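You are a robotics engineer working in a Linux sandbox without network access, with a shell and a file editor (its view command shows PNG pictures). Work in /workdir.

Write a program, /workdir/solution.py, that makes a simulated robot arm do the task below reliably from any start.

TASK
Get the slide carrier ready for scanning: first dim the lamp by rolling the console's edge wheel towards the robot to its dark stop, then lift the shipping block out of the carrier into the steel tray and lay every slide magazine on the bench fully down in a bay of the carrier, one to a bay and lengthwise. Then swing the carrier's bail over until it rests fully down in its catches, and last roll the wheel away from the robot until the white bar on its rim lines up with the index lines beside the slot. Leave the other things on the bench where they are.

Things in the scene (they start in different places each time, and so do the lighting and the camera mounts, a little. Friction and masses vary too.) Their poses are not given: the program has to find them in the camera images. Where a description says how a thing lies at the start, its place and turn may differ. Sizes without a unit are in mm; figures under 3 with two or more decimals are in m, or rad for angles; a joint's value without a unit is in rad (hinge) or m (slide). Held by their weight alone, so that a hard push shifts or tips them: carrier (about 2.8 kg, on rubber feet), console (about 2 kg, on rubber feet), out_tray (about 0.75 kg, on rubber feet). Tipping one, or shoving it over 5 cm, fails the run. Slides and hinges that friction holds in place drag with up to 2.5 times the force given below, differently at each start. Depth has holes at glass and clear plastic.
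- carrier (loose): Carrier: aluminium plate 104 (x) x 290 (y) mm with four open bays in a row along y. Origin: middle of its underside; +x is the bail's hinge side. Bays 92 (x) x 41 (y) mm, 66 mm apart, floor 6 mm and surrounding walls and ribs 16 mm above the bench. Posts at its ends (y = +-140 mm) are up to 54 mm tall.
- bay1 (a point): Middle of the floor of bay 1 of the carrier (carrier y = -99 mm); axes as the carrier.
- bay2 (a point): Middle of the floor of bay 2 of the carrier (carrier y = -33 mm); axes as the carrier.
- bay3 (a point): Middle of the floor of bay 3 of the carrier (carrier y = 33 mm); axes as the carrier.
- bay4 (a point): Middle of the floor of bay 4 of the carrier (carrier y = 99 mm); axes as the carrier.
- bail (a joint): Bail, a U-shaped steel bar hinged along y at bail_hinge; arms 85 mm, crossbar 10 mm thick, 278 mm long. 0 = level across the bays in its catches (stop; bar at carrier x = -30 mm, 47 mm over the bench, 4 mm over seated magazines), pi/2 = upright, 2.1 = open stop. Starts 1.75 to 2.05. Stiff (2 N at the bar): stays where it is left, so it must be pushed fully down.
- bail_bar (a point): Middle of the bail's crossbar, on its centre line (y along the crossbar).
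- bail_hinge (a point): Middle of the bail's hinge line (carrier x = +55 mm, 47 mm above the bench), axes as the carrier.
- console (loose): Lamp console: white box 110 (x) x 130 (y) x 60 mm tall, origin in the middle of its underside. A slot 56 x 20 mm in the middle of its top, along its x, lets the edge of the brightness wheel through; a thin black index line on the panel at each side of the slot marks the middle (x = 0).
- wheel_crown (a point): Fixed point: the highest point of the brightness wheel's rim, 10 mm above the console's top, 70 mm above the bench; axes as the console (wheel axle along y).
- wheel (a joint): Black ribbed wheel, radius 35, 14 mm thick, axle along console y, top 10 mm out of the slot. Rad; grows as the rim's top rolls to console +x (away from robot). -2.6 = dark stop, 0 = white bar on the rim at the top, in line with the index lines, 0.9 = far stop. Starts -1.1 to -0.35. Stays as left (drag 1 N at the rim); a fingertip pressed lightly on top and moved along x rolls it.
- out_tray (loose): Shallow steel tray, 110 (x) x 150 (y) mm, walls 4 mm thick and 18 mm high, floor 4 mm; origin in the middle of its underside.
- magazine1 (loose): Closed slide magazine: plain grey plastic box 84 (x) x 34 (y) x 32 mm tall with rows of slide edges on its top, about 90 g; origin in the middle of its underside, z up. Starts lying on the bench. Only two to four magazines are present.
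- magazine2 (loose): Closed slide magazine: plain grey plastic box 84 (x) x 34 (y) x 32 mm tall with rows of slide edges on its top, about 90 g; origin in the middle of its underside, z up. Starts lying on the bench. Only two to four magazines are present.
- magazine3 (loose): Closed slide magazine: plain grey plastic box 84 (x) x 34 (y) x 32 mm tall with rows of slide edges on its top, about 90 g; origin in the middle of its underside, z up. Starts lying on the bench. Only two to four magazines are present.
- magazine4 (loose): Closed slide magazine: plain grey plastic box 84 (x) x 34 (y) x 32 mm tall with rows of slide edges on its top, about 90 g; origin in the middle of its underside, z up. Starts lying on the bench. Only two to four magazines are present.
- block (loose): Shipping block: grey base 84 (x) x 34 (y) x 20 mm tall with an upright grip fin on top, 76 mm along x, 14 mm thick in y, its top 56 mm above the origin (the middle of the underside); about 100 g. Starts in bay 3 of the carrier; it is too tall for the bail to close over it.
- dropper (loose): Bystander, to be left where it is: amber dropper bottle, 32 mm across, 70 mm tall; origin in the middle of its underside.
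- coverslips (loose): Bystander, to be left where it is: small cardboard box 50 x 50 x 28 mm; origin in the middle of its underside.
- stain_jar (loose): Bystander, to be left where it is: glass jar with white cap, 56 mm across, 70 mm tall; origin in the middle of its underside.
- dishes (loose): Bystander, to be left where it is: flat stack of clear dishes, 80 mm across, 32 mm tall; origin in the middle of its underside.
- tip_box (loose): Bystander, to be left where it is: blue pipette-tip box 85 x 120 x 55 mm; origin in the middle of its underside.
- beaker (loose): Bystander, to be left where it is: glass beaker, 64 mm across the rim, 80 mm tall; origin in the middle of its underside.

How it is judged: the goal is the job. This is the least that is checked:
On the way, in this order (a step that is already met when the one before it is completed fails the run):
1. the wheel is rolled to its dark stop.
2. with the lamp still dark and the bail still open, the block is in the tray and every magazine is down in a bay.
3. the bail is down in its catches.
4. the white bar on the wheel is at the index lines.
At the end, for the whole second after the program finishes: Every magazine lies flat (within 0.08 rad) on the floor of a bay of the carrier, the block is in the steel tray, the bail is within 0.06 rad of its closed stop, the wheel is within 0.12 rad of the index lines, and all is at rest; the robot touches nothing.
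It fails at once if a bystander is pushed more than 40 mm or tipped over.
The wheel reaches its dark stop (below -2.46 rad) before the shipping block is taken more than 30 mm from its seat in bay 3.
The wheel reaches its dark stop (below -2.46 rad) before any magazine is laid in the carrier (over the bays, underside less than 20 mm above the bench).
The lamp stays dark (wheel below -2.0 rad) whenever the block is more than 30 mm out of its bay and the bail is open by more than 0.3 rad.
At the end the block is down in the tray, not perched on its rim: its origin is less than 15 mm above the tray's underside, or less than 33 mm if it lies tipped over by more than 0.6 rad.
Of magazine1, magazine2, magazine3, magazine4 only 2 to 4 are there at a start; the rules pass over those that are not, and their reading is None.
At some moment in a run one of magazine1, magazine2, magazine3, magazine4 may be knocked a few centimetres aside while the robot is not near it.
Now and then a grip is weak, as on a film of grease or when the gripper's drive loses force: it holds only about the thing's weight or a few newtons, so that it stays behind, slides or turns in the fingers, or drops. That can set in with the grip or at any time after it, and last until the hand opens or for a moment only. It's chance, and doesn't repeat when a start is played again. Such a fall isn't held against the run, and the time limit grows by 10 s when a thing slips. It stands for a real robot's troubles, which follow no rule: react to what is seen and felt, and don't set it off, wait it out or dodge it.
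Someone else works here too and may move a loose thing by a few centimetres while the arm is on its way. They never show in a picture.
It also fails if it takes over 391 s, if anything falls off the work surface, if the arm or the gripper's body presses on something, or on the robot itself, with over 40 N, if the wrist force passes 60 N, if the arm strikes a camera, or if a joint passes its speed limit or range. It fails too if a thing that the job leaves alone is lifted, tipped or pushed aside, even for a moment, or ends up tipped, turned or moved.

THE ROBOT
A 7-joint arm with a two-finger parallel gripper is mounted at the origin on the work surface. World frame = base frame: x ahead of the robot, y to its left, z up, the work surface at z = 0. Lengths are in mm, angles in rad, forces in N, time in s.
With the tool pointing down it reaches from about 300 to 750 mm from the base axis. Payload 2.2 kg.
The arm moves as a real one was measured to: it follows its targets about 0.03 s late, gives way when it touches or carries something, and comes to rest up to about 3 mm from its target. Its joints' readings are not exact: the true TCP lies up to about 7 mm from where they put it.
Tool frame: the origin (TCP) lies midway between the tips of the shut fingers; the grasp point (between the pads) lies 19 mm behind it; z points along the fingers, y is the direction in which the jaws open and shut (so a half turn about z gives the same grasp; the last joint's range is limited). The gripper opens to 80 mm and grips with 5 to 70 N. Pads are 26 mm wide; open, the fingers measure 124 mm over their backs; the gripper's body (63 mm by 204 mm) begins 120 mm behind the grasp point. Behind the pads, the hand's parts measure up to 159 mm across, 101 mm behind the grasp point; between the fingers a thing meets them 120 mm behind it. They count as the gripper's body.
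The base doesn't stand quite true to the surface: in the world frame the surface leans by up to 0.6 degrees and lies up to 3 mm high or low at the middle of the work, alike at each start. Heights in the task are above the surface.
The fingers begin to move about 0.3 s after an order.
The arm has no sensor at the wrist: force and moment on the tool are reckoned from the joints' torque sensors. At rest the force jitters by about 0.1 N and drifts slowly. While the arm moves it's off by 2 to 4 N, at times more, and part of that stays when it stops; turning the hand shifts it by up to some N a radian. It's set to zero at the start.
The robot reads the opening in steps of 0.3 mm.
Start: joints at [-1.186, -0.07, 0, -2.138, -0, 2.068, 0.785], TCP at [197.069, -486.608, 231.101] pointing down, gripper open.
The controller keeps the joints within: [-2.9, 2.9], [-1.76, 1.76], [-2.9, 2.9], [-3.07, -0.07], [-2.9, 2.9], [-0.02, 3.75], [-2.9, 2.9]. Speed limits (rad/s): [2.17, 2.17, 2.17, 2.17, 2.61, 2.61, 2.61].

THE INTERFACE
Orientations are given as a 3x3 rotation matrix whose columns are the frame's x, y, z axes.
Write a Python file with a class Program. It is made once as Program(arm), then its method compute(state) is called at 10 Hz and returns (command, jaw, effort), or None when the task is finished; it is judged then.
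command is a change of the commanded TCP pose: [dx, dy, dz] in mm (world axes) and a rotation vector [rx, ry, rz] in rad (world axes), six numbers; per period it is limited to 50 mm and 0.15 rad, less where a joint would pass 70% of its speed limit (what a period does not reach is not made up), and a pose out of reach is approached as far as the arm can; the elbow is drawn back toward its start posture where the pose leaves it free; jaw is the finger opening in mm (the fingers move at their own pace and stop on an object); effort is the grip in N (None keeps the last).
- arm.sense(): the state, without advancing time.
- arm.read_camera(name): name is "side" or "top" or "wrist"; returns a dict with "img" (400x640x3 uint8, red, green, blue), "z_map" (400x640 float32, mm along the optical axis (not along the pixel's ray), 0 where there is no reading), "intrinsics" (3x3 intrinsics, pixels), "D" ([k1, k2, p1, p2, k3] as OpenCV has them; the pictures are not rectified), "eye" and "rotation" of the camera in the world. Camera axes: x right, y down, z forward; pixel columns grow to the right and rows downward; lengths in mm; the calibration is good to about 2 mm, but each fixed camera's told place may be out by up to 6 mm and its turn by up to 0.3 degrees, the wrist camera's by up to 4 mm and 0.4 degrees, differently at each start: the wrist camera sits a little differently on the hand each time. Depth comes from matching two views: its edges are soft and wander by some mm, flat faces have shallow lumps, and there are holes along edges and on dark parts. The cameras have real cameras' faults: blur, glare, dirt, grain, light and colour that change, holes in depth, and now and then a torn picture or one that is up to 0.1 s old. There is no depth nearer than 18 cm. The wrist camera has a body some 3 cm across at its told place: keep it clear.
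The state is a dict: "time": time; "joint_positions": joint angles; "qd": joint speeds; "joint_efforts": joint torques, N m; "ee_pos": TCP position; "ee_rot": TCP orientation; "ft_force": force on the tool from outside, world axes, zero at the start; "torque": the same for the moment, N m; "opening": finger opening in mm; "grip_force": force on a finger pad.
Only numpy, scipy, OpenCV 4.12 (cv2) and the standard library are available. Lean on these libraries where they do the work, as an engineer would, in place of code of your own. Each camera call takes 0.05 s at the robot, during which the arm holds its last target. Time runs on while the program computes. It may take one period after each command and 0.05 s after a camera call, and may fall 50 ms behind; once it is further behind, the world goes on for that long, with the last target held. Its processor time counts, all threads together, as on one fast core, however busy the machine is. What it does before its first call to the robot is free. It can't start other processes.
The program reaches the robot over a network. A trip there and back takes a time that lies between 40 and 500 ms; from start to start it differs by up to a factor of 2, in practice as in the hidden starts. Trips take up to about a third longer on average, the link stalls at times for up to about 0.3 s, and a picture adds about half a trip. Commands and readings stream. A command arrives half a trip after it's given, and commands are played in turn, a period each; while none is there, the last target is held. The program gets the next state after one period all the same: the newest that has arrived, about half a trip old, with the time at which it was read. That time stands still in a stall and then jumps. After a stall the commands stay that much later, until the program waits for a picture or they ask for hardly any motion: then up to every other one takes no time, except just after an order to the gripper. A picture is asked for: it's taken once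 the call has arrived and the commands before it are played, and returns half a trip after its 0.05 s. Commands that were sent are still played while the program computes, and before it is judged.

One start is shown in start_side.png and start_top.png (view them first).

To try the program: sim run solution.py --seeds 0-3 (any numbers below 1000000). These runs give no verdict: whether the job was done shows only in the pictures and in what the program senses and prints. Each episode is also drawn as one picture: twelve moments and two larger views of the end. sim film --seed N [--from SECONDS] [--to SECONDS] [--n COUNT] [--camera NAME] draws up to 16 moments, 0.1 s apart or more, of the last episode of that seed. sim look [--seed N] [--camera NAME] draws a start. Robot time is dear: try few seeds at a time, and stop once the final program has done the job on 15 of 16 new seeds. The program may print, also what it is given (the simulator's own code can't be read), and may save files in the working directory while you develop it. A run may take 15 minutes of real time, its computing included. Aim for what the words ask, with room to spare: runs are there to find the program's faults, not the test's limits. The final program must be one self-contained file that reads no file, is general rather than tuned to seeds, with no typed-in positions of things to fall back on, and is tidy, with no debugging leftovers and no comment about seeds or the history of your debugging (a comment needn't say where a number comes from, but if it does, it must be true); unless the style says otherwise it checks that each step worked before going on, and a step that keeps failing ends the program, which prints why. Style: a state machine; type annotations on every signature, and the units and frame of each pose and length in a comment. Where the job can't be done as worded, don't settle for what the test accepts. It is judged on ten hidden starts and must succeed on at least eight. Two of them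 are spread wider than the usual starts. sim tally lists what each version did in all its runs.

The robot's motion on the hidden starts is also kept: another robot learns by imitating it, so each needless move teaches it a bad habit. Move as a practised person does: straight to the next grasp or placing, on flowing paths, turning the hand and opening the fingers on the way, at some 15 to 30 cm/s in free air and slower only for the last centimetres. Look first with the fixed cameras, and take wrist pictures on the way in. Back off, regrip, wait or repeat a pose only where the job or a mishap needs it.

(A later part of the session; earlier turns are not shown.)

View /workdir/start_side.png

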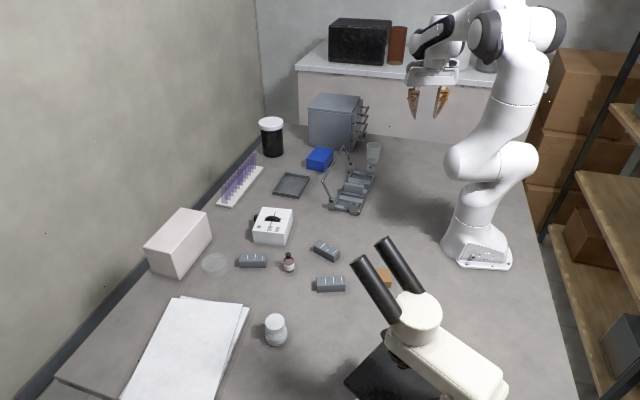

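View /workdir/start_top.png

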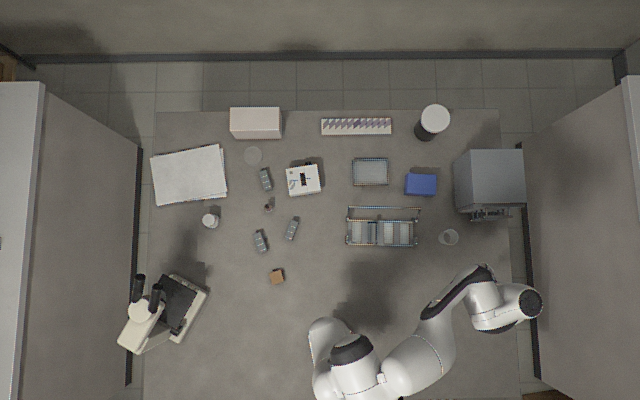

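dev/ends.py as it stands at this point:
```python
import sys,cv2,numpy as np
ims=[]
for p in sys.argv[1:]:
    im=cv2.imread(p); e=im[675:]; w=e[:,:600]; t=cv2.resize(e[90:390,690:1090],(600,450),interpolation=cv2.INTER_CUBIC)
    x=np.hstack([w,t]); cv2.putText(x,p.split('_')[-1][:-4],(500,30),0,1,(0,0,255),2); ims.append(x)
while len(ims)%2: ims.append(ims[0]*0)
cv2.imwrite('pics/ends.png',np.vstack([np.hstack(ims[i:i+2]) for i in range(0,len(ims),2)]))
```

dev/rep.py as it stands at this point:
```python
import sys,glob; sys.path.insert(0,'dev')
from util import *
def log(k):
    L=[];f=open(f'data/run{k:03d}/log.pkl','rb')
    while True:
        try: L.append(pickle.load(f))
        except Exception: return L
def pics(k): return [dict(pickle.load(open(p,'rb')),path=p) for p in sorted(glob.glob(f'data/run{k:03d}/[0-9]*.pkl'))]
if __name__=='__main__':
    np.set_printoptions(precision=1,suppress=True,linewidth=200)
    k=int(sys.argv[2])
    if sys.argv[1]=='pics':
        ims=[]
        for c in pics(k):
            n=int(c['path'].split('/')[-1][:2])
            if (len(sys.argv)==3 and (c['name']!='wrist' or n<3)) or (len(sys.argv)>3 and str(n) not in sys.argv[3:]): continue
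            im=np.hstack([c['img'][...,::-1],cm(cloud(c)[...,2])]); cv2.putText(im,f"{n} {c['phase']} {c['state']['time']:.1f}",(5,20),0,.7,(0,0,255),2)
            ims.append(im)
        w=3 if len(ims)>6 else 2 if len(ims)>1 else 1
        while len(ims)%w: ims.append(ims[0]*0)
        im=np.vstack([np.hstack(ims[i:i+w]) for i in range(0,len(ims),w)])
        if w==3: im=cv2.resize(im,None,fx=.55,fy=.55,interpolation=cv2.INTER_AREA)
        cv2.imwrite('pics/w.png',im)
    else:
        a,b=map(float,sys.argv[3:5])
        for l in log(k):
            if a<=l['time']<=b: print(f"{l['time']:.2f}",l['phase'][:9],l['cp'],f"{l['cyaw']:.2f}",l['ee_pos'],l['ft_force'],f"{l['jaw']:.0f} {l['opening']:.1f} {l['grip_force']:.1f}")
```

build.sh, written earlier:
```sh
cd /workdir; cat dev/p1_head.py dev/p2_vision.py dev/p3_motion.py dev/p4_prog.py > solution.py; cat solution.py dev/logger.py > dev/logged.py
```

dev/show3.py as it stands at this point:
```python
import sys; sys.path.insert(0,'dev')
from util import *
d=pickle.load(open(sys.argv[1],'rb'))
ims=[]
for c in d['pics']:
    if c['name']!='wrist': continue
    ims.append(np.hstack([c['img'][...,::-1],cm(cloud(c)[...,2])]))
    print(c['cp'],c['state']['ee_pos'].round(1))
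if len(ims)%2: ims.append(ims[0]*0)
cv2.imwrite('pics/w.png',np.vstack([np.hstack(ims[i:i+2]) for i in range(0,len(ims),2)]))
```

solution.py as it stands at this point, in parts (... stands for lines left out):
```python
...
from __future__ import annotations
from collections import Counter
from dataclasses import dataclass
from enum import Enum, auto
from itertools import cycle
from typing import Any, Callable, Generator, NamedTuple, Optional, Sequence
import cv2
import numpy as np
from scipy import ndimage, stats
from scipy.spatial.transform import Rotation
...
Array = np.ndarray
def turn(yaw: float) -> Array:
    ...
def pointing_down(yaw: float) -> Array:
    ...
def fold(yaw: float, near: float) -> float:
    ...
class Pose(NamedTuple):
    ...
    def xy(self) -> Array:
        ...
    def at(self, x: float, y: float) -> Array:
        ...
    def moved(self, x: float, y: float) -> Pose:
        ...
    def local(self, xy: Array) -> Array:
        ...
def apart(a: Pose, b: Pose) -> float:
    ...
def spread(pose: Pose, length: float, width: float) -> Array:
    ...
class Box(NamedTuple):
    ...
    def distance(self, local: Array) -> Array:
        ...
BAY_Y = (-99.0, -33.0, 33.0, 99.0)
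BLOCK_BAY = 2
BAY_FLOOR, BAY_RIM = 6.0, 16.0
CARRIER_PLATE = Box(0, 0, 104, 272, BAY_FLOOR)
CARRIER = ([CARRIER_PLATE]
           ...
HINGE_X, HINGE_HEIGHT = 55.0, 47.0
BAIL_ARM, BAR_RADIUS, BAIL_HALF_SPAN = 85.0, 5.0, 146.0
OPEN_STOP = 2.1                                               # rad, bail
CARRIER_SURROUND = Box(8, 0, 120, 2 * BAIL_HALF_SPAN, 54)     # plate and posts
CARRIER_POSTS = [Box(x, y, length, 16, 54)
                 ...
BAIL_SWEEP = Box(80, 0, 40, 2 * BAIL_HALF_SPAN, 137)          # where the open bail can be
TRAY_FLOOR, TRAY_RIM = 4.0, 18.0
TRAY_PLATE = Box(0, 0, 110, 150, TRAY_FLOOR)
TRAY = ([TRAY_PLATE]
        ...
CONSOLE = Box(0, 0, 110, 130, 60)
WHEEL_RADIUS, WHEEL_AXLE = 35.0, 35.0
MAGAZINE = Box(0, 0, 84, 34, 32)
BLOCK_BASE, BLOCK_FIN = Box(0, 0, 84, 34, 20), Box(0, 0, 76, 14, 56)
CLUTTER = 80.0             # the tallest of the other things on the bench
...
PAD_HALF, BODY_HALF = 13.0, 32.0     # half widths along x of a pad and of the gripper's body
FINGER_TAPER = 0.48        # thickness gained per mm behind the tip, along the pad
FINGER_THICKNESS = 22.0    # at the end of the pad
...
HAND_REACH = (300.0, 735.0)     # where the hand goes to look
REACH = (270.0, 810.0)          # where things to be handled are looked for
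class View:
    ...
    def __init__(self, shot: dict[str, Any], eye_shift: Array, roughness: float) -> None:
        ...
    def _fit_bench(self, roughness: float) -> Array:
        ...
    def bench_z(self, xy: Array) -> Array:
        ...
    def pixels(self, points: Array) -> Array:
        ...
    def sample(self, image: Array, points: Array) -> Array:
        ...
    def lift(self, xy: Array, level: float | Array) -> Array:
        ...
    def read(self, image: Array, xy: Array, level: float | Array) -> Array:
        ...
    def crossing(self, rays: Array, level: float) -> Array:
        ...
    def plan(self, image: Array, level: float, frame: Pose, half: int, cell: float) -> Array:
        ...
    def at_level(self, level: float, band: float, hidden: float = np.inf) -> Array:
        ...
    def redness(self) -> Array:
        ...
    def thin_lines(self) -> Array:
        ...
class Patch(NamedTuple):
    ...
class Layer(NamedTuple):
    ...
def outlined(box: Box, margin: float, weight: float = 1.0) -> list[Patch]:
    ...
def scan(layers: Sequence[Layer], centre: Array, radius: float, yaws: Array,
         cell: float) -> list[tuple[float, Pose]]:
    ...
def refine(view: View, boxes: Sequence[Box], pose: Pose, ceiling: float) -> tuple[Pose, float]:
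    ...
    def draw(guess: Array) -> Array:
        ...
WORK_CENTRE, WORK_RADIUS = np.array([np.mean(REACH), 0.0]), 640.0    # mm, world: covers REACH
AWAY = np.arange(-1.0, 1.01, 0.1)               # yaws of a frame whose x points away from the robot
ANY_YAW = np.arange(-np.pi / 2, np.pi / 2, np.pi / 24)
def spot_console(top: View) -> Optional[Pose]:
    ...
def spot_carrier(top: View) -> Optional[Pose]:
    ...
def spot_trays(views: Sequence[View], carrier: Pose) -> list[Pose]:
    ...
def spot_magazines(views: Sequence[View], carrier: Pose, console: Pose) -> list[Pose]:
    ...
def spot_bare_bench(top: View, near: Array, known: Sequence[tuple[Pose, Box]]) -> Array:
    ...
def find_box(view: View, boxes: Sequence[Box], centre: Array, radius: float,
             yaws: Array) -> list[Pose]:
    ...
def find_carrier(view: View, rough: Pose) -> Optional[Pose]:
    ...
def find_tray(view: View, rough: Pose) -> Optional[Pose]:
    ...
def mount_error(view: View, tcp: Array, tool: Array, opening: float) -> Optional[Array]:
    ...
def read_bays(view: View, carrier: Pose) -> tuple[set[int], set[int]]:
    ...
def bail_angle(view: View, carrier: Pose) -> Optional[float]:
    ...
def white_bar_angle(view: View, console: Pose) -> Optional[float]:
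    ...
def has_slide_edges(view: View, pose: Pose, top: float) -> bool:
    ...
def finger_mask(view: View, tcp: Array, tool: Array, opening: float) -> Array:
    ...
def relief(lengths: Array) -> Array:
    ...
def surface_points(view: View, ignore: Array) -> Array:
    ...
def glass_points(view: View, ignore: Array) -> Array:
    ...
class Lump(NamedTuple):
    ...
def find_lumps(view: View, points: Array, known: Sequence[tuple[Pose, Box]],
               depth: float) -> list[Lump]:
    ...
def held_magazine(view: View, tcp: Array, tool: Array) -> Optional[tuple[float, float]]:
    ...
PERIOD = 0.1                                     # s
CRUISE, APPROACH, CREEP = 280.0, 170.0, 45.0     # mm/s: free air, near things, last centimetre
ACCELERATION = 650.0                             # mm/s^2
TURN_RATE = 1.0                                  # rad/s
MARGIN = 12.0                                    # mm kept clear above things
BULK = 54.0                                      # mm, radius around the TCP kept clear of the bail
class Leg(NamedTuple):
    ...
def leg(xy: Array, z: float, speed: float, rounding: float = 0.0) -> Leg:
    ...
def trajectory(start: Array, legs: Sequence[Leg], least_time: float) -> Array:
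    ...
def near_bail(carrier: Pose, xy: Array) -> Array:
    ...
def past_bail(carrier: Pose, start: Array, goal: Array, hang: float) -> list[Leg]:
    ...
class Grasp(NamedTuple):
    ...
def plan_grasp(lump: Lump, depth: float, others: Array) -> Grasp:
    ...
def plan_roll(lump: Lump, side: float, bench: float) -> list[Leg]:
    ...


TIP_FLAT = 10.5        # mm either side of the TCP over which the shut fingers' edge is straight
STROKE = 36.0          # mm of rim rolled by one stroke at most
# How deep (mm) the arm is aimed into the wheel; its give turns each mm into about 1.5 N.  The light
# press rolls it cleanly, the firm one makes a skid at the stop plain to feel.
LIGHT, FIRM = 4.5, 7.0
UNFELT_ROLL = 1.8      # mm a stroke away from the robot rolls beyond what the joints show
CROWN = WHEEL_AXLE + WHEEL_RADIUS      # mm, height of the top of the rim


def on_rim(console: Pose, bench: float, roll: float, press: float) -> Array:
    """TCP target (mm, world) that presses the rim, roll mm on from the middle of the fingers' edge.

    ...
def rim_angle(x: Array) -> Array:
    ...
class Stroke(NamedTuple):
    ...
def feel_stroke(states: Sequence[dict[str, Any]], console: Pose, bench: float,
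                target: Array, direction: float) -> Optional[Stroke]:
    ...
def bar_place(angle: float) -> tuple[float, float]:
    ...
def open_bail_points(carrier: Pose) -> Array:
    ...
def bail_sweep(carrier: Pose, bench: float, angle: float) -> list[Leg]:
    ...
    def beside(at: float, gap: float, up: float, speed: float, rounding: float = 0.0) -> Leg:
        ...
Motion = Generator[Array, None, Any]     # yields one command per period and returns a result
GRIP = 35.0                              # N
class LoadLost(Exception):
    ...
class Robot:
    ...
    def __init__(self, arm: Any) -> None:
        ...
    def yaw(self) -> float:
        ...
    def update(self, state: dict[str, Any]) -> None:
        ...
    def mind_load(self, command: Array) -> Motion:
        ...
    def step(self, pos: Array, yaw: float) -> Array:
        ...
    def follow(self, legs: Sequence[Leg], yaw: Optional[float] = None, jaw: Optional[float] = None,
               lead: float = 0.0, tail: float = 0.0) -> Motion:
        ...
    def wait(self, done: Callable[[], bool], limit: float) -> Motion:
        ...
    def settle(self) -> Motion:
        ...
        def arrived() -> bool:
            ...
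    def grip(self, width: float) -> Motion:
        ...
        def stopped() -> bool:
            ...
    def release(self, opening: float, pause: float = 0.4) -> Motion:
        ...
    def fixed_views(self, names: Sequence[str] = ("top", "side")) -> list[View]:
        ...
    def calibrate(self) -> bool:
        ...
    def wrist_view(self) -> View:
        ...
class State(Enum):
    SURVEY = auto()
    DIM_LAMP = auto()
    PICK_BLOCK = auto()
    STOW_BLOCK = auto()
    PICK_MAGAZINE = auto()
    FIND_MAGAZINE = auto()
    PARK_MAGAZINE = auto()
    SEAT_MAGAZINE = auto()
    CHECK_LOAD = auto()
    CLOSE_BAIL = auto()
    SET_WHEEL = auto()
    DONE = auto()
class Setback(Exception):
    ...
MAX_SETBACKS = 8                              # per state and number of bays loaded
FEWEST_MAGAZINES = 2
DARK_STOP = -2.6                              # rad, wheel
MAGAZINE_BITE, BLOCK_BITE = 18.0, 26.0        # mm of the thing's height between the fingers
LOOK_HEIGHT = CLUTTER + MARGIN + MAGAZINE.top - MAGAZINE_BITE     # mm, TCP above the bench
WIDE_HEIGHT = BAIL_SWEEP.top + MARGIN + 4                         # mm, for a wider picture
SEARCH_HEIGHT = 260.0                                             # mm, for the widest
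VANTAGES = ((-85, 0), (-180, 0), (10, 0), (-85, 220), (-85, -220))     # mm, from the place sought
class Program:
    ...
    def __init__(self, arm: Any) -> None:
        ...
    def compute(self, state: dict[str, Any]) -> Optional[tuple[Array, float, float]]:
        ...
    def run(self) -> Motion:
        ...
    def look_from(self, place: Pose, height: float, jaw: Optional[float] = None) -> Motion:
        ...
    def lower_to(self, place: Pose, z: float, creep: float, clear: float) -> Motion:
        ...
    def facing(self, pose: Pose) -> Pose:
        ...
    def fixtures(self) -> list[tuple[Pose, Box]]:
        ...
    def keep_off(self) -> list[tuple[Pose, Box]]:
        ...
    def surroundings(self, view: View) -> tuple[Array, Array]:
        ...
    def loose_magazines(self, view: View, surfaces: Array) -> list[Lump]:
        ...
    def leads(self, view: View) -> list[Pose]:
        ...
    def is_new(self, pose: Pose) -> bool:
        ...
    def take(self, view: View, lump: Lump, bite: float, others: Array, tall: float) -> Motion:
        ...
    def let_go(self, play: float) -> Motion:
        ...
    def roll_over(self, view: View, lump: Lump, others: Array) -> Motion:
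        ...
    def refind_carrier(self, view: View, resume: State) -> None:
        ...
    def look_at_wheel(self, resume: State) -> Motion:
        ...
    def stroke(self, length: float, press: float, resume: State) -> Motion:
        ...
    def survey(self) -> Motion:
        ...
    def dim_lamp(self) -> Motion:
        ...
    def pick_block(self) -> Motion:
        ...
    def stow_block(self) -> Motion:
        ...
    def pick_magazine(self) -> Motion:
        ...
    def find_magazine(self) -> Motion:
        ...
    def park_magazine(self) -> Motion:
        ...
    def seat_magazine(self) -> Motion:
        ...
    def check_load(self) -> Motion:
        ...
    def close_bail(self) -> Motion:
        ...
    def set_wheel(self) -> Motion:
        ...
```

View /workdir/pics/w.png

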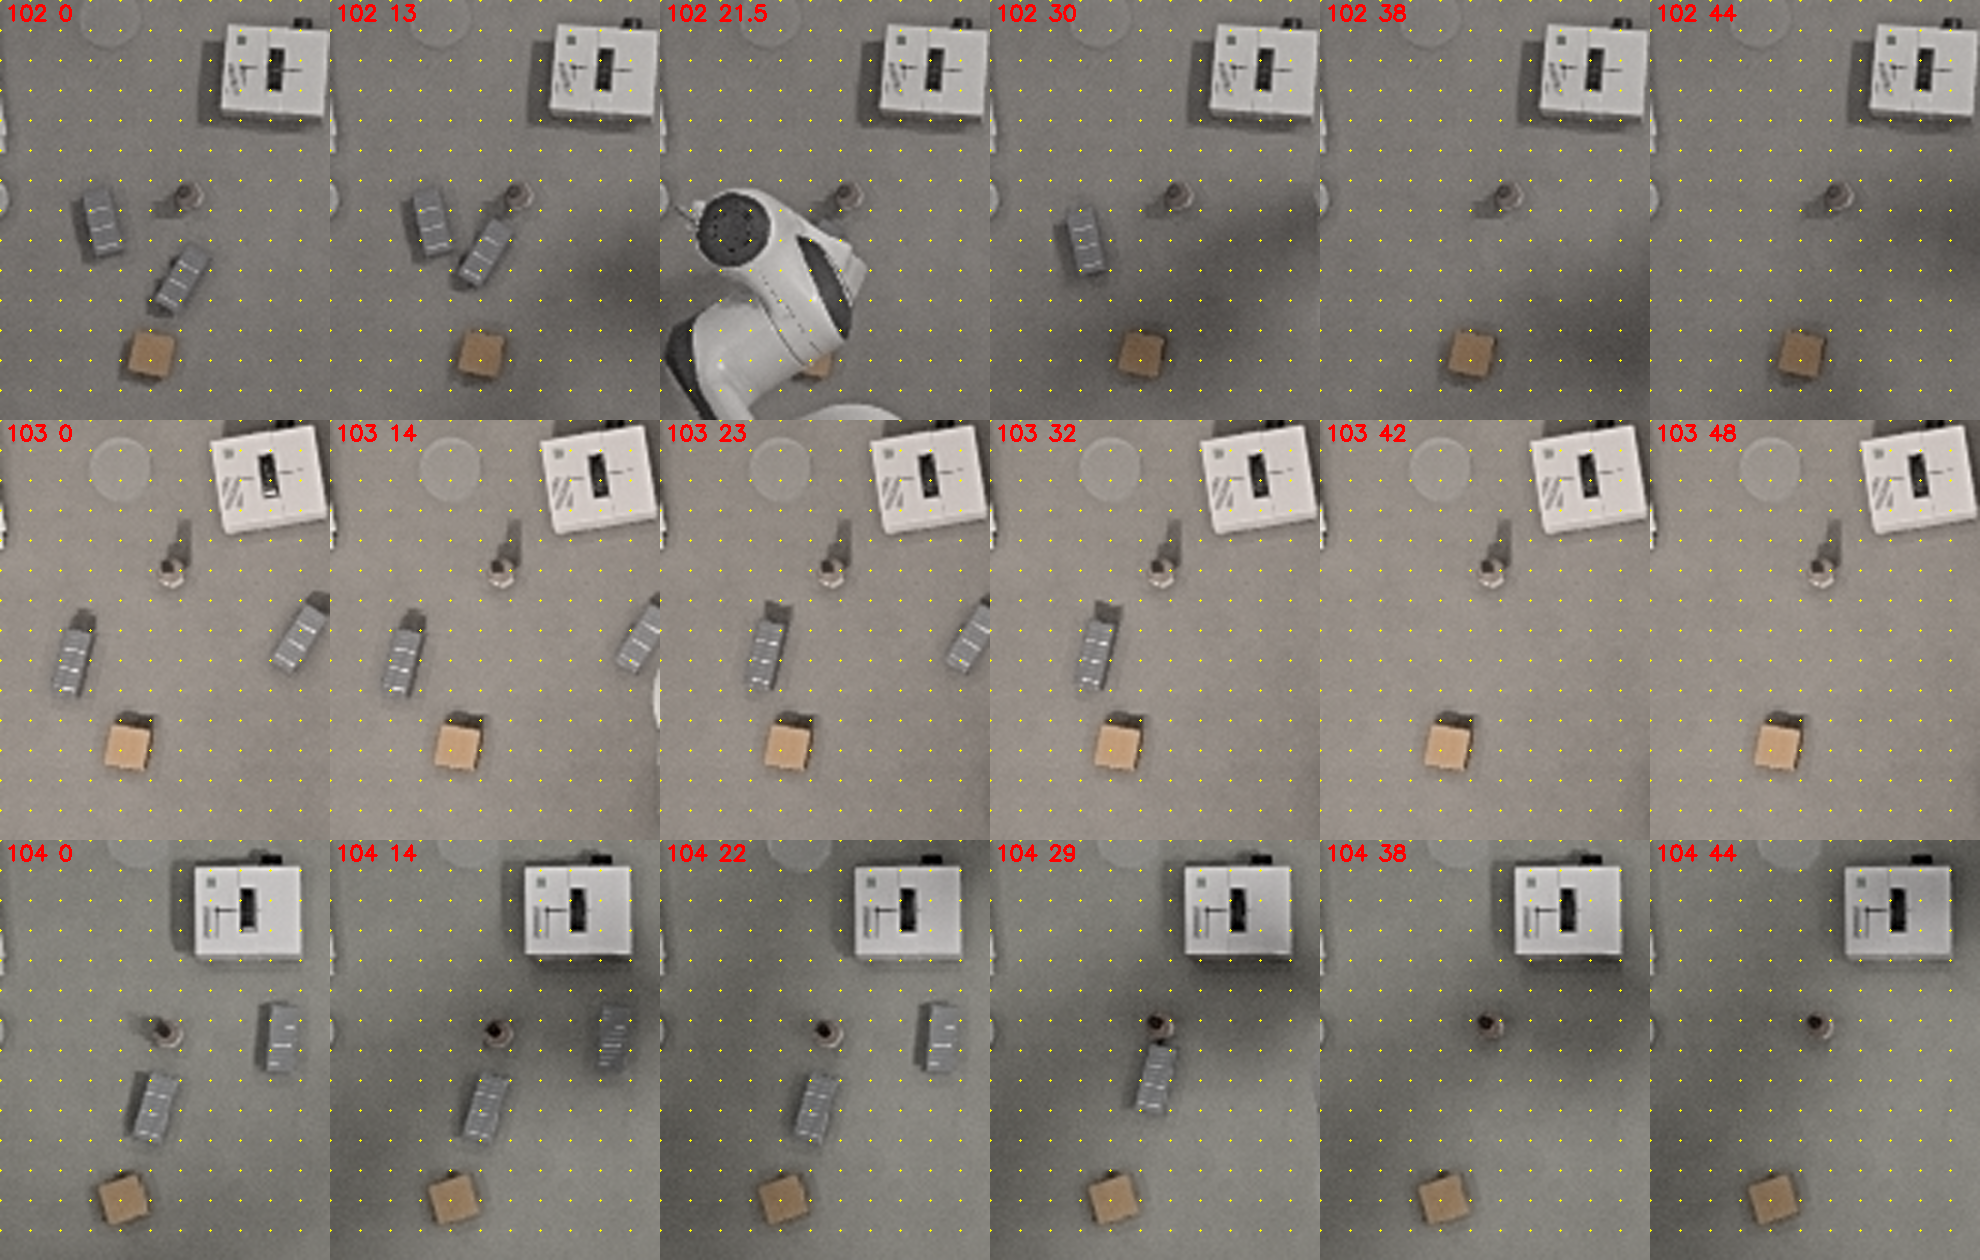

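```bash
cd /workdir && sed -i 's/^UNFELT_ROLL = 1.8 /UNFELT_ROLL = 1.6 /' dev/p3_motion.py && sh dev/build.sh && mv runs1.txt dev/ && md5sum solution.py && sim run solution.py --seeds 108-111 2>&1 | tee dev/runs2.txt | tail -60; python3 dev/ends.py $(grep -o '/workdir/pics/film[^ ]*png' dev/runs2.txt); sim tally | tail -1
```

View /workdir/pics/ends.png

```text
dacdbb09eaaf4ee87845f68113759ece  solution.py
seed 108: ran (71.45 s, 0.47 s of it while the program computed)
  peaks (forces smoothed over 0.04 s; joint_speed as a share of its limit): {'wrist_N': 13.13, 'joint_speed': 0.46}; upsets: ['magazine2 was moved 27 mm at 4.0 s', 'magazine3 knocked at 59.2 s']
  printed:
    69.7 s: done, 3 magazines loaded.
seed 109: ran (65.74 s, 0.68 s of it while the program computed)
  peaks (forces smoothed over 0.04 s; joint_speed as a share of its limit): {'wrist_N': 11.92, 'joint_speed': 0.45}
  printed:
    33.1 s, CHECK_LOAD: a magazine is missing
    35.5 s, FIND_MAGAZINE: a magazine is missing
    64.0 s: done, 2 magazines loaded.
seed 110: ran (70.87 s, 0.46 s of it while the program computed)
  peaks (forces smoothed over 0.04 s; joint_speed as a share of its limit): {'wrist_N': 12.62, 'joint_speed': 0.44}; upsets: ['magazine3 knocked at 45.7 s']
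  printed:
    69.0 s: done, 3 magazines loaded.
seed 111: ran (53.77 s, 0.45 s of it while the program computed)
  peaks (forces smoothed over 0.04 s; joint_speed as a share of its limit): {'wrist_N': 10.68, 'joint_speed': 0.55}; upsets: ['magazine2 knocked at 12.0 s']
  printed:
    52.0 s: done, 2 magazines loaded.
seed 108 drawn, picture: /workdir/pics/film_51_108.png
seed 109 drawn, picture: /workdir/pics/film_51_109.png
seed 110 drawn, picture: /workdir/pics/film_51_110.png
seed 111 drawn, picture: /workdir/pics/film_51_111.png
4 run
version 18, solution.py as it stands: 4 runs, on seeds 108-111; peak wrist force 13 N, highest fall 0 mm, largest shift of a thing to be left alone 0 mm
```

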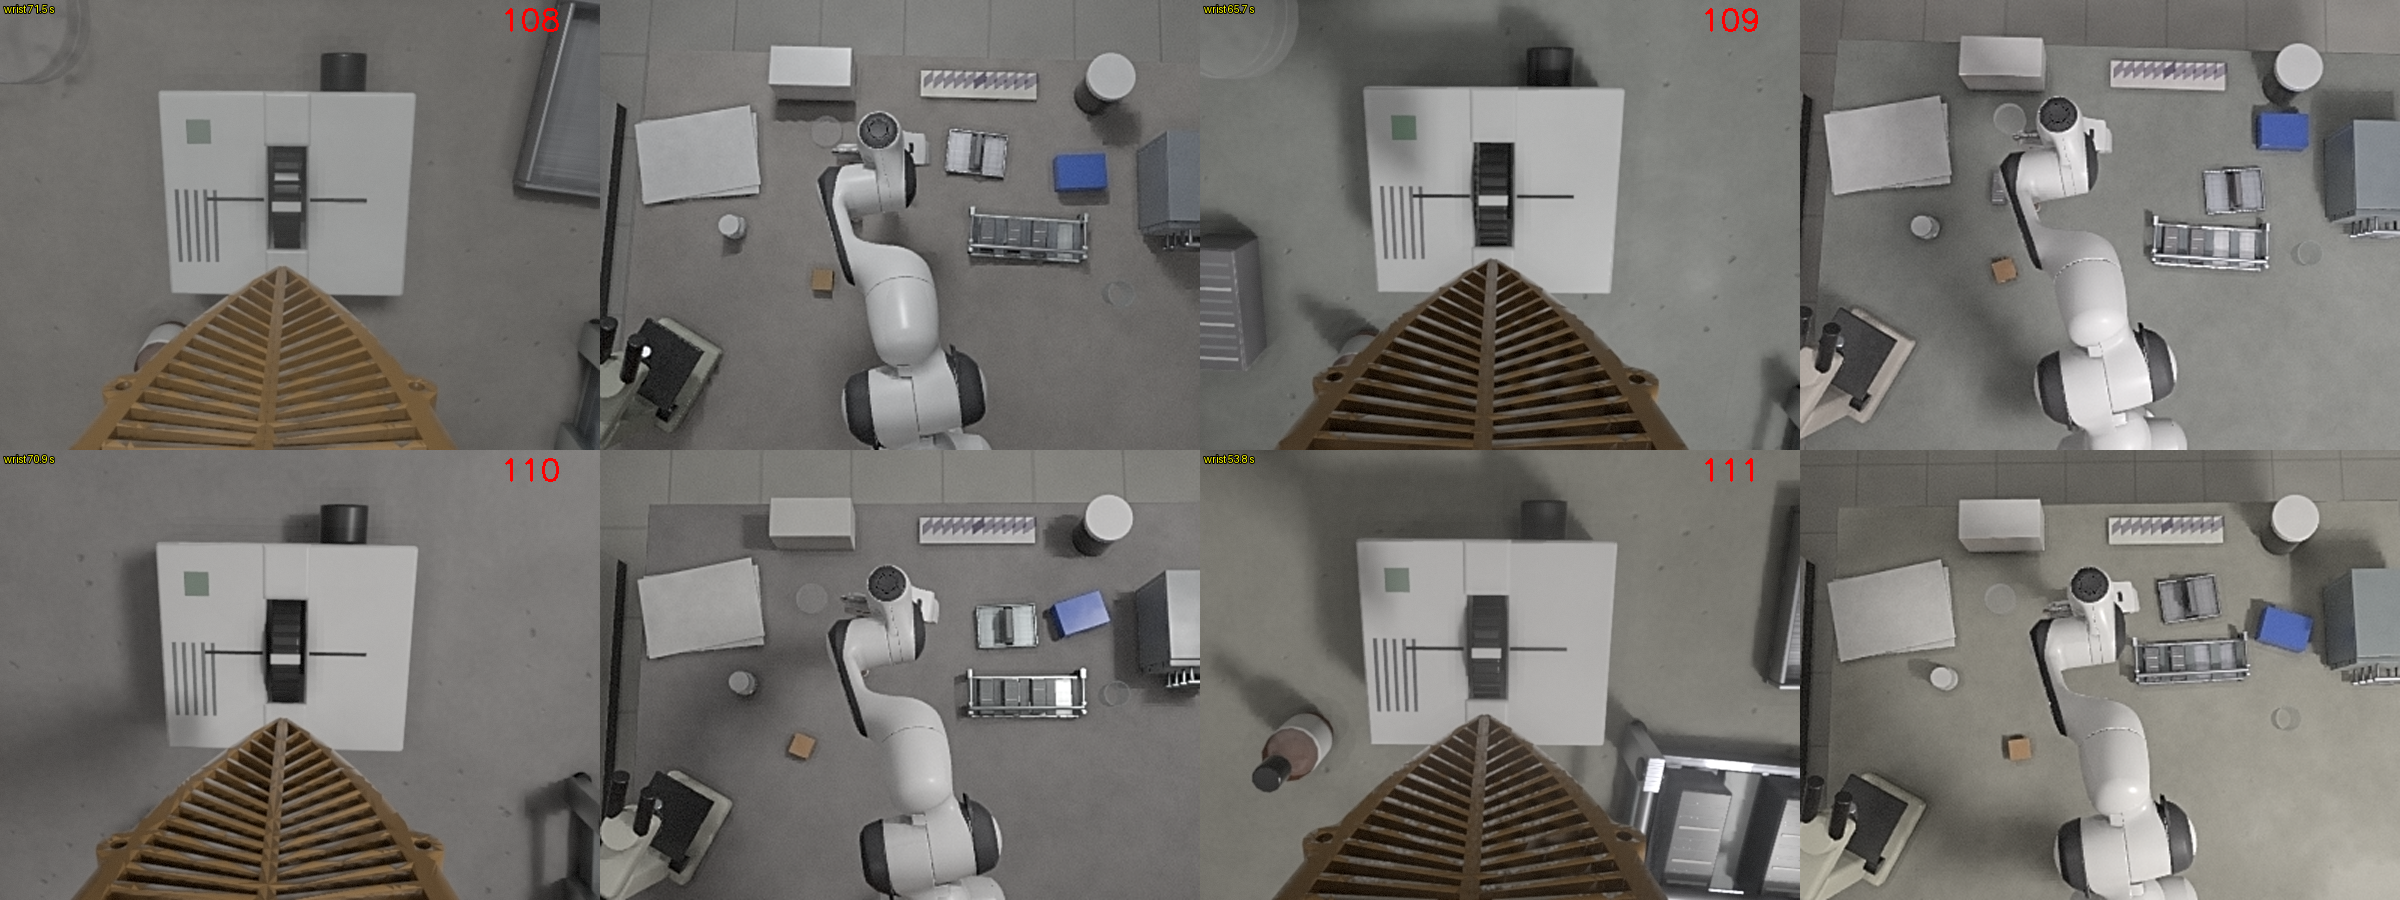

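```bash
cd /workdir && cat dev/grab.py; cat dev/t4.py; ls data | grep -v run
```

```text
import numpy as np, pickle, time, os
class Program:
    def __init__(self, arm):
        self.arm=arm; self.n=0
    def compute(self, s):
        d={'state':s}
        for c in ['top','side','wrist']:
            t0=self.arm.sense()['time']
            d[c]=self.arm.read_camera(c)
            print(c,t0,self.arm.sense()['time'])
        d['top2']=self.arm.read_camera('top')
        d['side2']=self.arm.read_camera('side')
        k=0
        while os.path.exists(f'/workdir/data/start{k}.pkl'): k+=1
        pickle.dump(d,open(f'/workdir/data/start{k}.pkl','wb'))
        print(k)
        if k==0:
            print(s)
            for c in ['top','side','wrist']:
                print(c,{k:v for k,v in d[c].items() if k not in('img','z_map')})
        return None
import sys,time,os; sys.path.insert(0,'dev'); sys.path.insert(0,'.')
from rep import *
from solution import *
np.set_printoptions(precision=0,suppress=True,linewidth=200,legacy='1.25')
for k in range(12):
    d=pickle.load(open(f'data/start{k}.pkl','rb'))
    for a,b in (('top','side'),('top2','side2')):
        T=View(d[a],np.zeros(3),6); S=View(d[b],np.zeros(3),6)
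        con=spot_console(T); car=spot_carrier(T); tr=spot_trays([T,S],car); m2=spot_magazines([T,S],car,con); t=time.process_time(); m1=spot_magazines([T],car,con)
        print(k,np.array(con)[:2],np.array(car)[:2],np.array(tr[0])[:2],len(m2),len(m1),np.array([min(np.linalg.norm(p.xy-q.xy) for q in m2) for p in m1]),round(time.process_time()-t,2))
start0.pkl
start1.pkl
start10.pkl
start11.pkl
start2.pkl
start3.pkl
start4.pkl
start5.pkl
start6.pkl
start7.pkl
start8.pkl
start9.pkl
survey0.pkl
wheel0.pkl
```

```bash
cd /workdir && sim run dev/grab.py --seeds 109 2>&1 | grep -E "^seed|^    [0-9]+$"; for s in 200 204 208 212 216 220; do sim run dev/grab.py --seeds $s-$((s+3)) 2>&1 | grep -E "^seed.*ran|^    [0-9]+$" | tr '\n' ' '; echo; done; ls data/start*.pkl | wc -l
```

```text
seed 109: ran (2.96 s)
    12
seed 200: ran (3.0 s)     14 seed 201: ran (3.91 s)     15 seed 202: ran (2.93 s)     13 seed 203: ran (3.73 s)     16 
seed 204: ran (3.49 s)     18 seed 205: ran (3.18 s)     17 seed 206: ran (3.53 s)     20 seed 207: ran (3.28 s)     19 
seed 208: ran (2.97 s)     21 seed 209: ran (3.02 s)     22 seed 210: ran (3.88 s)     23 seed 211: ran (3.13 s)     24 
seed 212: ran (3.83 s)     27 seed 213: ran (3.03 s)     26 seed 214: ran (4.19 s)     25 seed 215: ran (4.0 s)     28 
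seed 216: ran (4.03 s)     30 seed 217: ran (3.57 s)     31 seed 218: ran (3.74 s)     32 seed 219: ran (3.19 s)     29 
seed 220: ran (2.98 s)     33 seed 221: ran (3.63 s)     36 seed 222: ran (3.4 s)     34 seed 223: ran (3.0 s)     35 
37
```

```bash
cd /workdir && cat > dev/t10.py <<'E'
import sys,time,os; sys.path.insert(0,'dev'); sys.path.insert(0,'.')
from rep import *
from solution import *
ks=list(map(int,sys.argv[1:])); ims=[]
def rect(im,V,p,l,w,z,col):
    q=V.pixels(V.lift(np.array([p.at(a*l/2,b*w/2) for a,b in((1,1),(1,-1),(-1,-1),(-1,1))]),float(z)))
    cv2.polylines(im,[(q*1.5*16).astype(np.int32)],True,col,1,cv2.LINE_AA,4)
for k in ks:
    d=pickle.load(open(f'data/start{k}.pkl','rb')); T=View(d['top'],np.zeros(3),6); S=View(d['side'],np.zeros(3),6)
    con=spot_console(T); car=spot_carrier(T); tr=spot_trays([T,S],car); m=spot_magazines([T,S],car,con)
    m2=spot_magazines([View(d[a],np.zeros(3),6) for a in('top2','side2')],car,con)
    im=cv2.resize(T.img[...,::-1],None,fx=1.5,fy=1.5,interpolation=cv2.INTER_CUBIC)
    rect(im,T,con,120,140,60,(255,0,0)); rect(im,T,car,114,290,16,(0,255,0)); rect(im,T,tr[0],120,160,10,(0,255,255))
    for p in m: rect(im,T,p,104,54,32,(0,0,255))
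    c=T.pixels(np.array([530.,20,0]))*1.5; im=im[int(c[1])-130:int(c[1])+130,int(c[0])-230:int(c[0])+230].copy()
    cv2.putText(im,f'{k}: {len(m)} {len(m2)}',(5,20),0,.7,(0,0,255),2); ims.append(im)
while len(ims)%5: ims.append(ims[0]*0)
cv2.imwrite('pics/w.png',np.vstack([np.hstack(ims[i:i+5]) for i in range(0,len(ims),5)]))
E
python3 dev/t10.py $(seq 12 36)
```

View /workdir/pics/w.png

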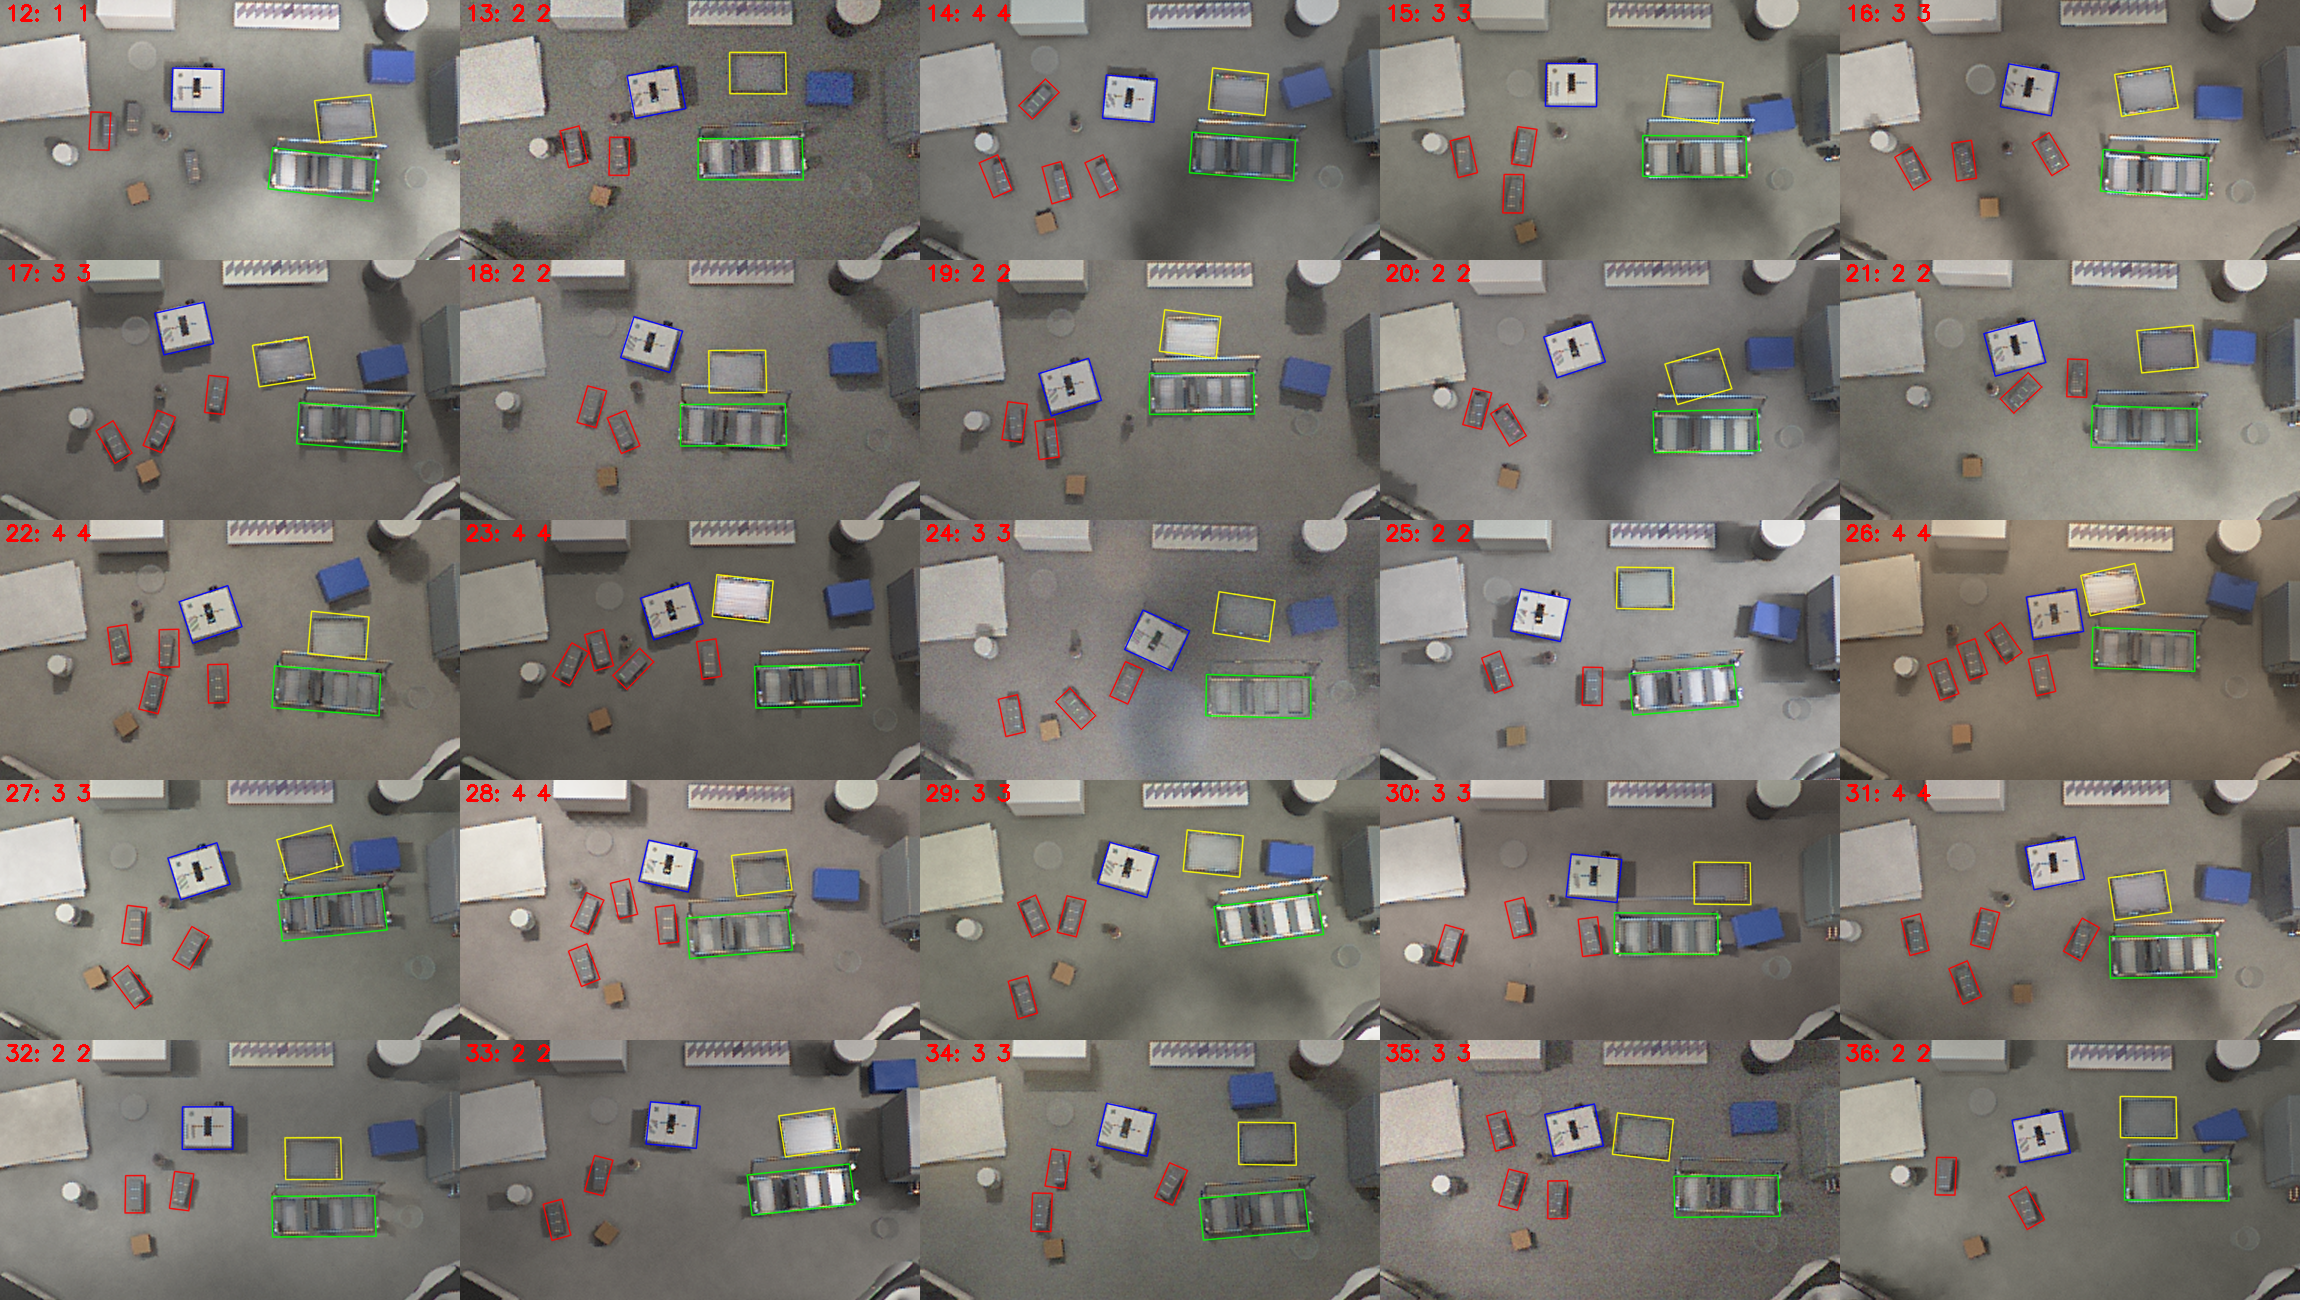

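```bash
cd /workdir && cat > dev/t11.py <<'E'
import sys,time,os; sys.path.insert(0,'dev'); sys.path.insert(0,'.')
from rep import *
from solution import *
rows=[]
for k in range(37):
    d=pickle.load(open(f'data/start{k}.pkl','rb'))
    VV=[[View(d[a],np.zeros(3),6) for a in p] for p in(('top','side'),('top2','side2'))]
    con=spot_console(VV[0][0]); car=spot_carrier(VV[0][0]); truth=spot_magazines(VV[0],car,con)
    if k==12:
        T=VV[0][0]; c=T.pixels(np.array([530.,20,0]))*1.5
        for u,v in((132,117),(193,166)):
            px=(np.array([u,v])+[int(c[0])-230,int(c[1])-130])/1.5; truth.append(Pose(*T.crossing(T.rays[int(px[1]),int(px[0])],30.),0))
        print(truth)
    pickle.dump((con,car,truth),open(f'data/truth{k}.pkl','wb'))
    for j,views in enumerate(VV):
      for i,view in enumerate(views):
        votes = np.nan_to_num(np.clip(np.minimum(view.filled - 16, 52 - view.filled) / 7, -1, 1))
        red, holes = view.redness(), np.isnan(view.height).astype(np.float32)
        for value,pose in scan([Layer(view,26,votes,outlined(MAGAZINE,14))],WORK_CENTRE,WORK_RADIUS,ANY_YAW,4.0):
            if value<.25: break
            oc=car.local(pose.xy); mg=min(CARRIER_SURROUND.distance(oc), BAIL_SWEEP.distance(oc)-10, CONSOLE.distance(con.local(pose.xy)))
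            if mg<12: continue
            lid=view.lift(spread(pose,60,16),32.); h=view.sample(view.filled,lid)
            rows.append((k,j,i,min(apart(pose,t) for t in truth)<22,value,np.mean(np.abs(h-30)<13),np.nanmedian(h),np.median(view.sample(red,lid)),np.mean(view.sample(holes,lid)),max(np.mean(o.sample(o.filled,lid)<12) for o in views),mg,pose.x,pose.y))
R=np.array(rows,float); np.save('data/cands.npy',R)
np.set_printoptions(precision=2,suppress=True,linewidth=200)
print('k j cam true value share h red holes bare margin x y'); print(R[(R[:,0]==12)&(R[:,3]==1)])
for cam in(0,1):
    A=R[(R[:,2]==cam)&(R[:,3]==1)]; print('cam',cam,len(A)); print(np.nanpercentile(A[:,4:11],(0,1,5,50,95,99,100),axis=0))
E
python3 dev/t11.py 2>&1 | grep -v Warn
python3 - <<'E'
import sys; sys.path.insert(0,'/workdir/dev'); sys.path.insert(0,'/workdir')
from rep import *
from solution import *
d=pickle.load(open('/workdir/data/start12.pkl','rb')); o=[]
for n in('top','side'):
    V=View(d[n],np.zeros(3),6); c=V.pixels(np.array([520.,220,0])).astype(int); s=np.s_[c[1]-60:c[1]+60,c[0]-90:c[0]+90]
    o.append(cv2.resize(np.hstack([V.img[s][...,::-1],cm(V.height[s],-10,70),cm(V.filled[s],-10,70)]),None,fx=3.5,fy=3.5,interpolation=cv2.INTER_NEAREST))
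cv2.imwrite('/workdir/pics/w.png',np.vstack(o))
E
```

View /workdir/pics/w.png

```text
  rows.append((k,j,i,min(apart(pose,t) for t in truth)<22,value,np.mean(np.abs(h-30)<13),np.nanmedian(h),np.median(view.sample(red,lid)),np.mean(view.sample(holes,lid)),max(np.mean(o.sample(o.filled,lid)<12) for o in views),mg,pose.x,pose.y))
[Pose(x=np.float64(515.9999999999997), y=np.float64(380.0), yaw=np.float64(8.881784197001252e-16)), Pose(x=np.float64(555.6339606719175), y=np.float64(293.3405600610125), yaw=0), Pose(x=np.float64(427.2667571186161), y=np.float64(124.91687579266771), yaw=0)]
k j cam true value share h red holes bare margin x y
[[ 12.     0.     0.     1.     0.72   0.99  31.09  -0.05   0.35   0.71 188.61 523.01 361.31]
 [ 12.     0.     0.     1.     0.64   1.    27.37   0.01   0.28   0.85 114.34 552.   292.  ]
 [ 12.     0.     0.     1.     0.6    0.95  25.33   0.01   0.19   0.88 151.   424.   124.  ]
 [ 12.     0.     1.     1.     0.76   1.    30.87  -0.02   0.17   0.63 208.52 516.   380.  ]
 [ 12.     1.     0.     1.     0.72   1.    32.02  -0.06   0.46   0.72 188.54 520.77 360.57]
 [ 12.     1.     0.     1.     0.69   1.    30.69   0.01   0.23   1.   150.58 424.42 122.25]
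 [ 12.     1.     0.     1.     0.66   1.    27.3    0.01   0.23   0.93 114.34 552.   292.  ]
 [ 12.     1.     1.     1.     0.75   1.    31.09  -0.02   0.17   0.57 208.52 516.   380.  ]]
cam 0 224
[[  0.46   0.79  21.48  -0.08   0.1    0.    42.43]
 [  0.52   0.88  22.02  -0.08   0.12   0.    47.55]
 [  0.56   0.95  23.88  -0.06   0.19   0.    66.45]
 [  0.67   1.    28.84  -0.04   0.3    0.01 161.68]
 [  0.72   1.    33.6   -0.01   0.4    0.77 356.45]
 [  0.73   1.    35.36   0.01   0.45   0.91 381.28]
 [  0.73   1.    36.54   0.01   0.47   1.   456.24]]
cam 1 219
[[  0.49   0.96  26.44  -0.07   0.1    0.    41.88]
 [  0.55   0.98  26.75  -0.06   0.11   0.    50.79]
 [  0.57   1.    28.34  -0.06   0.13   0.    66.75]
 [  0.66   1.    31.16  -0.04   0.17   0.03 163.57]
 [  0.75   1.    33.86  -0.02   0.22   0.39 354.15]
 [  0.77   1.    34.49  -0.02   0.26   0.62 398.11]
 [  0.78   1.    34.95  -0.02   0.31   0.65 439.35]]
```

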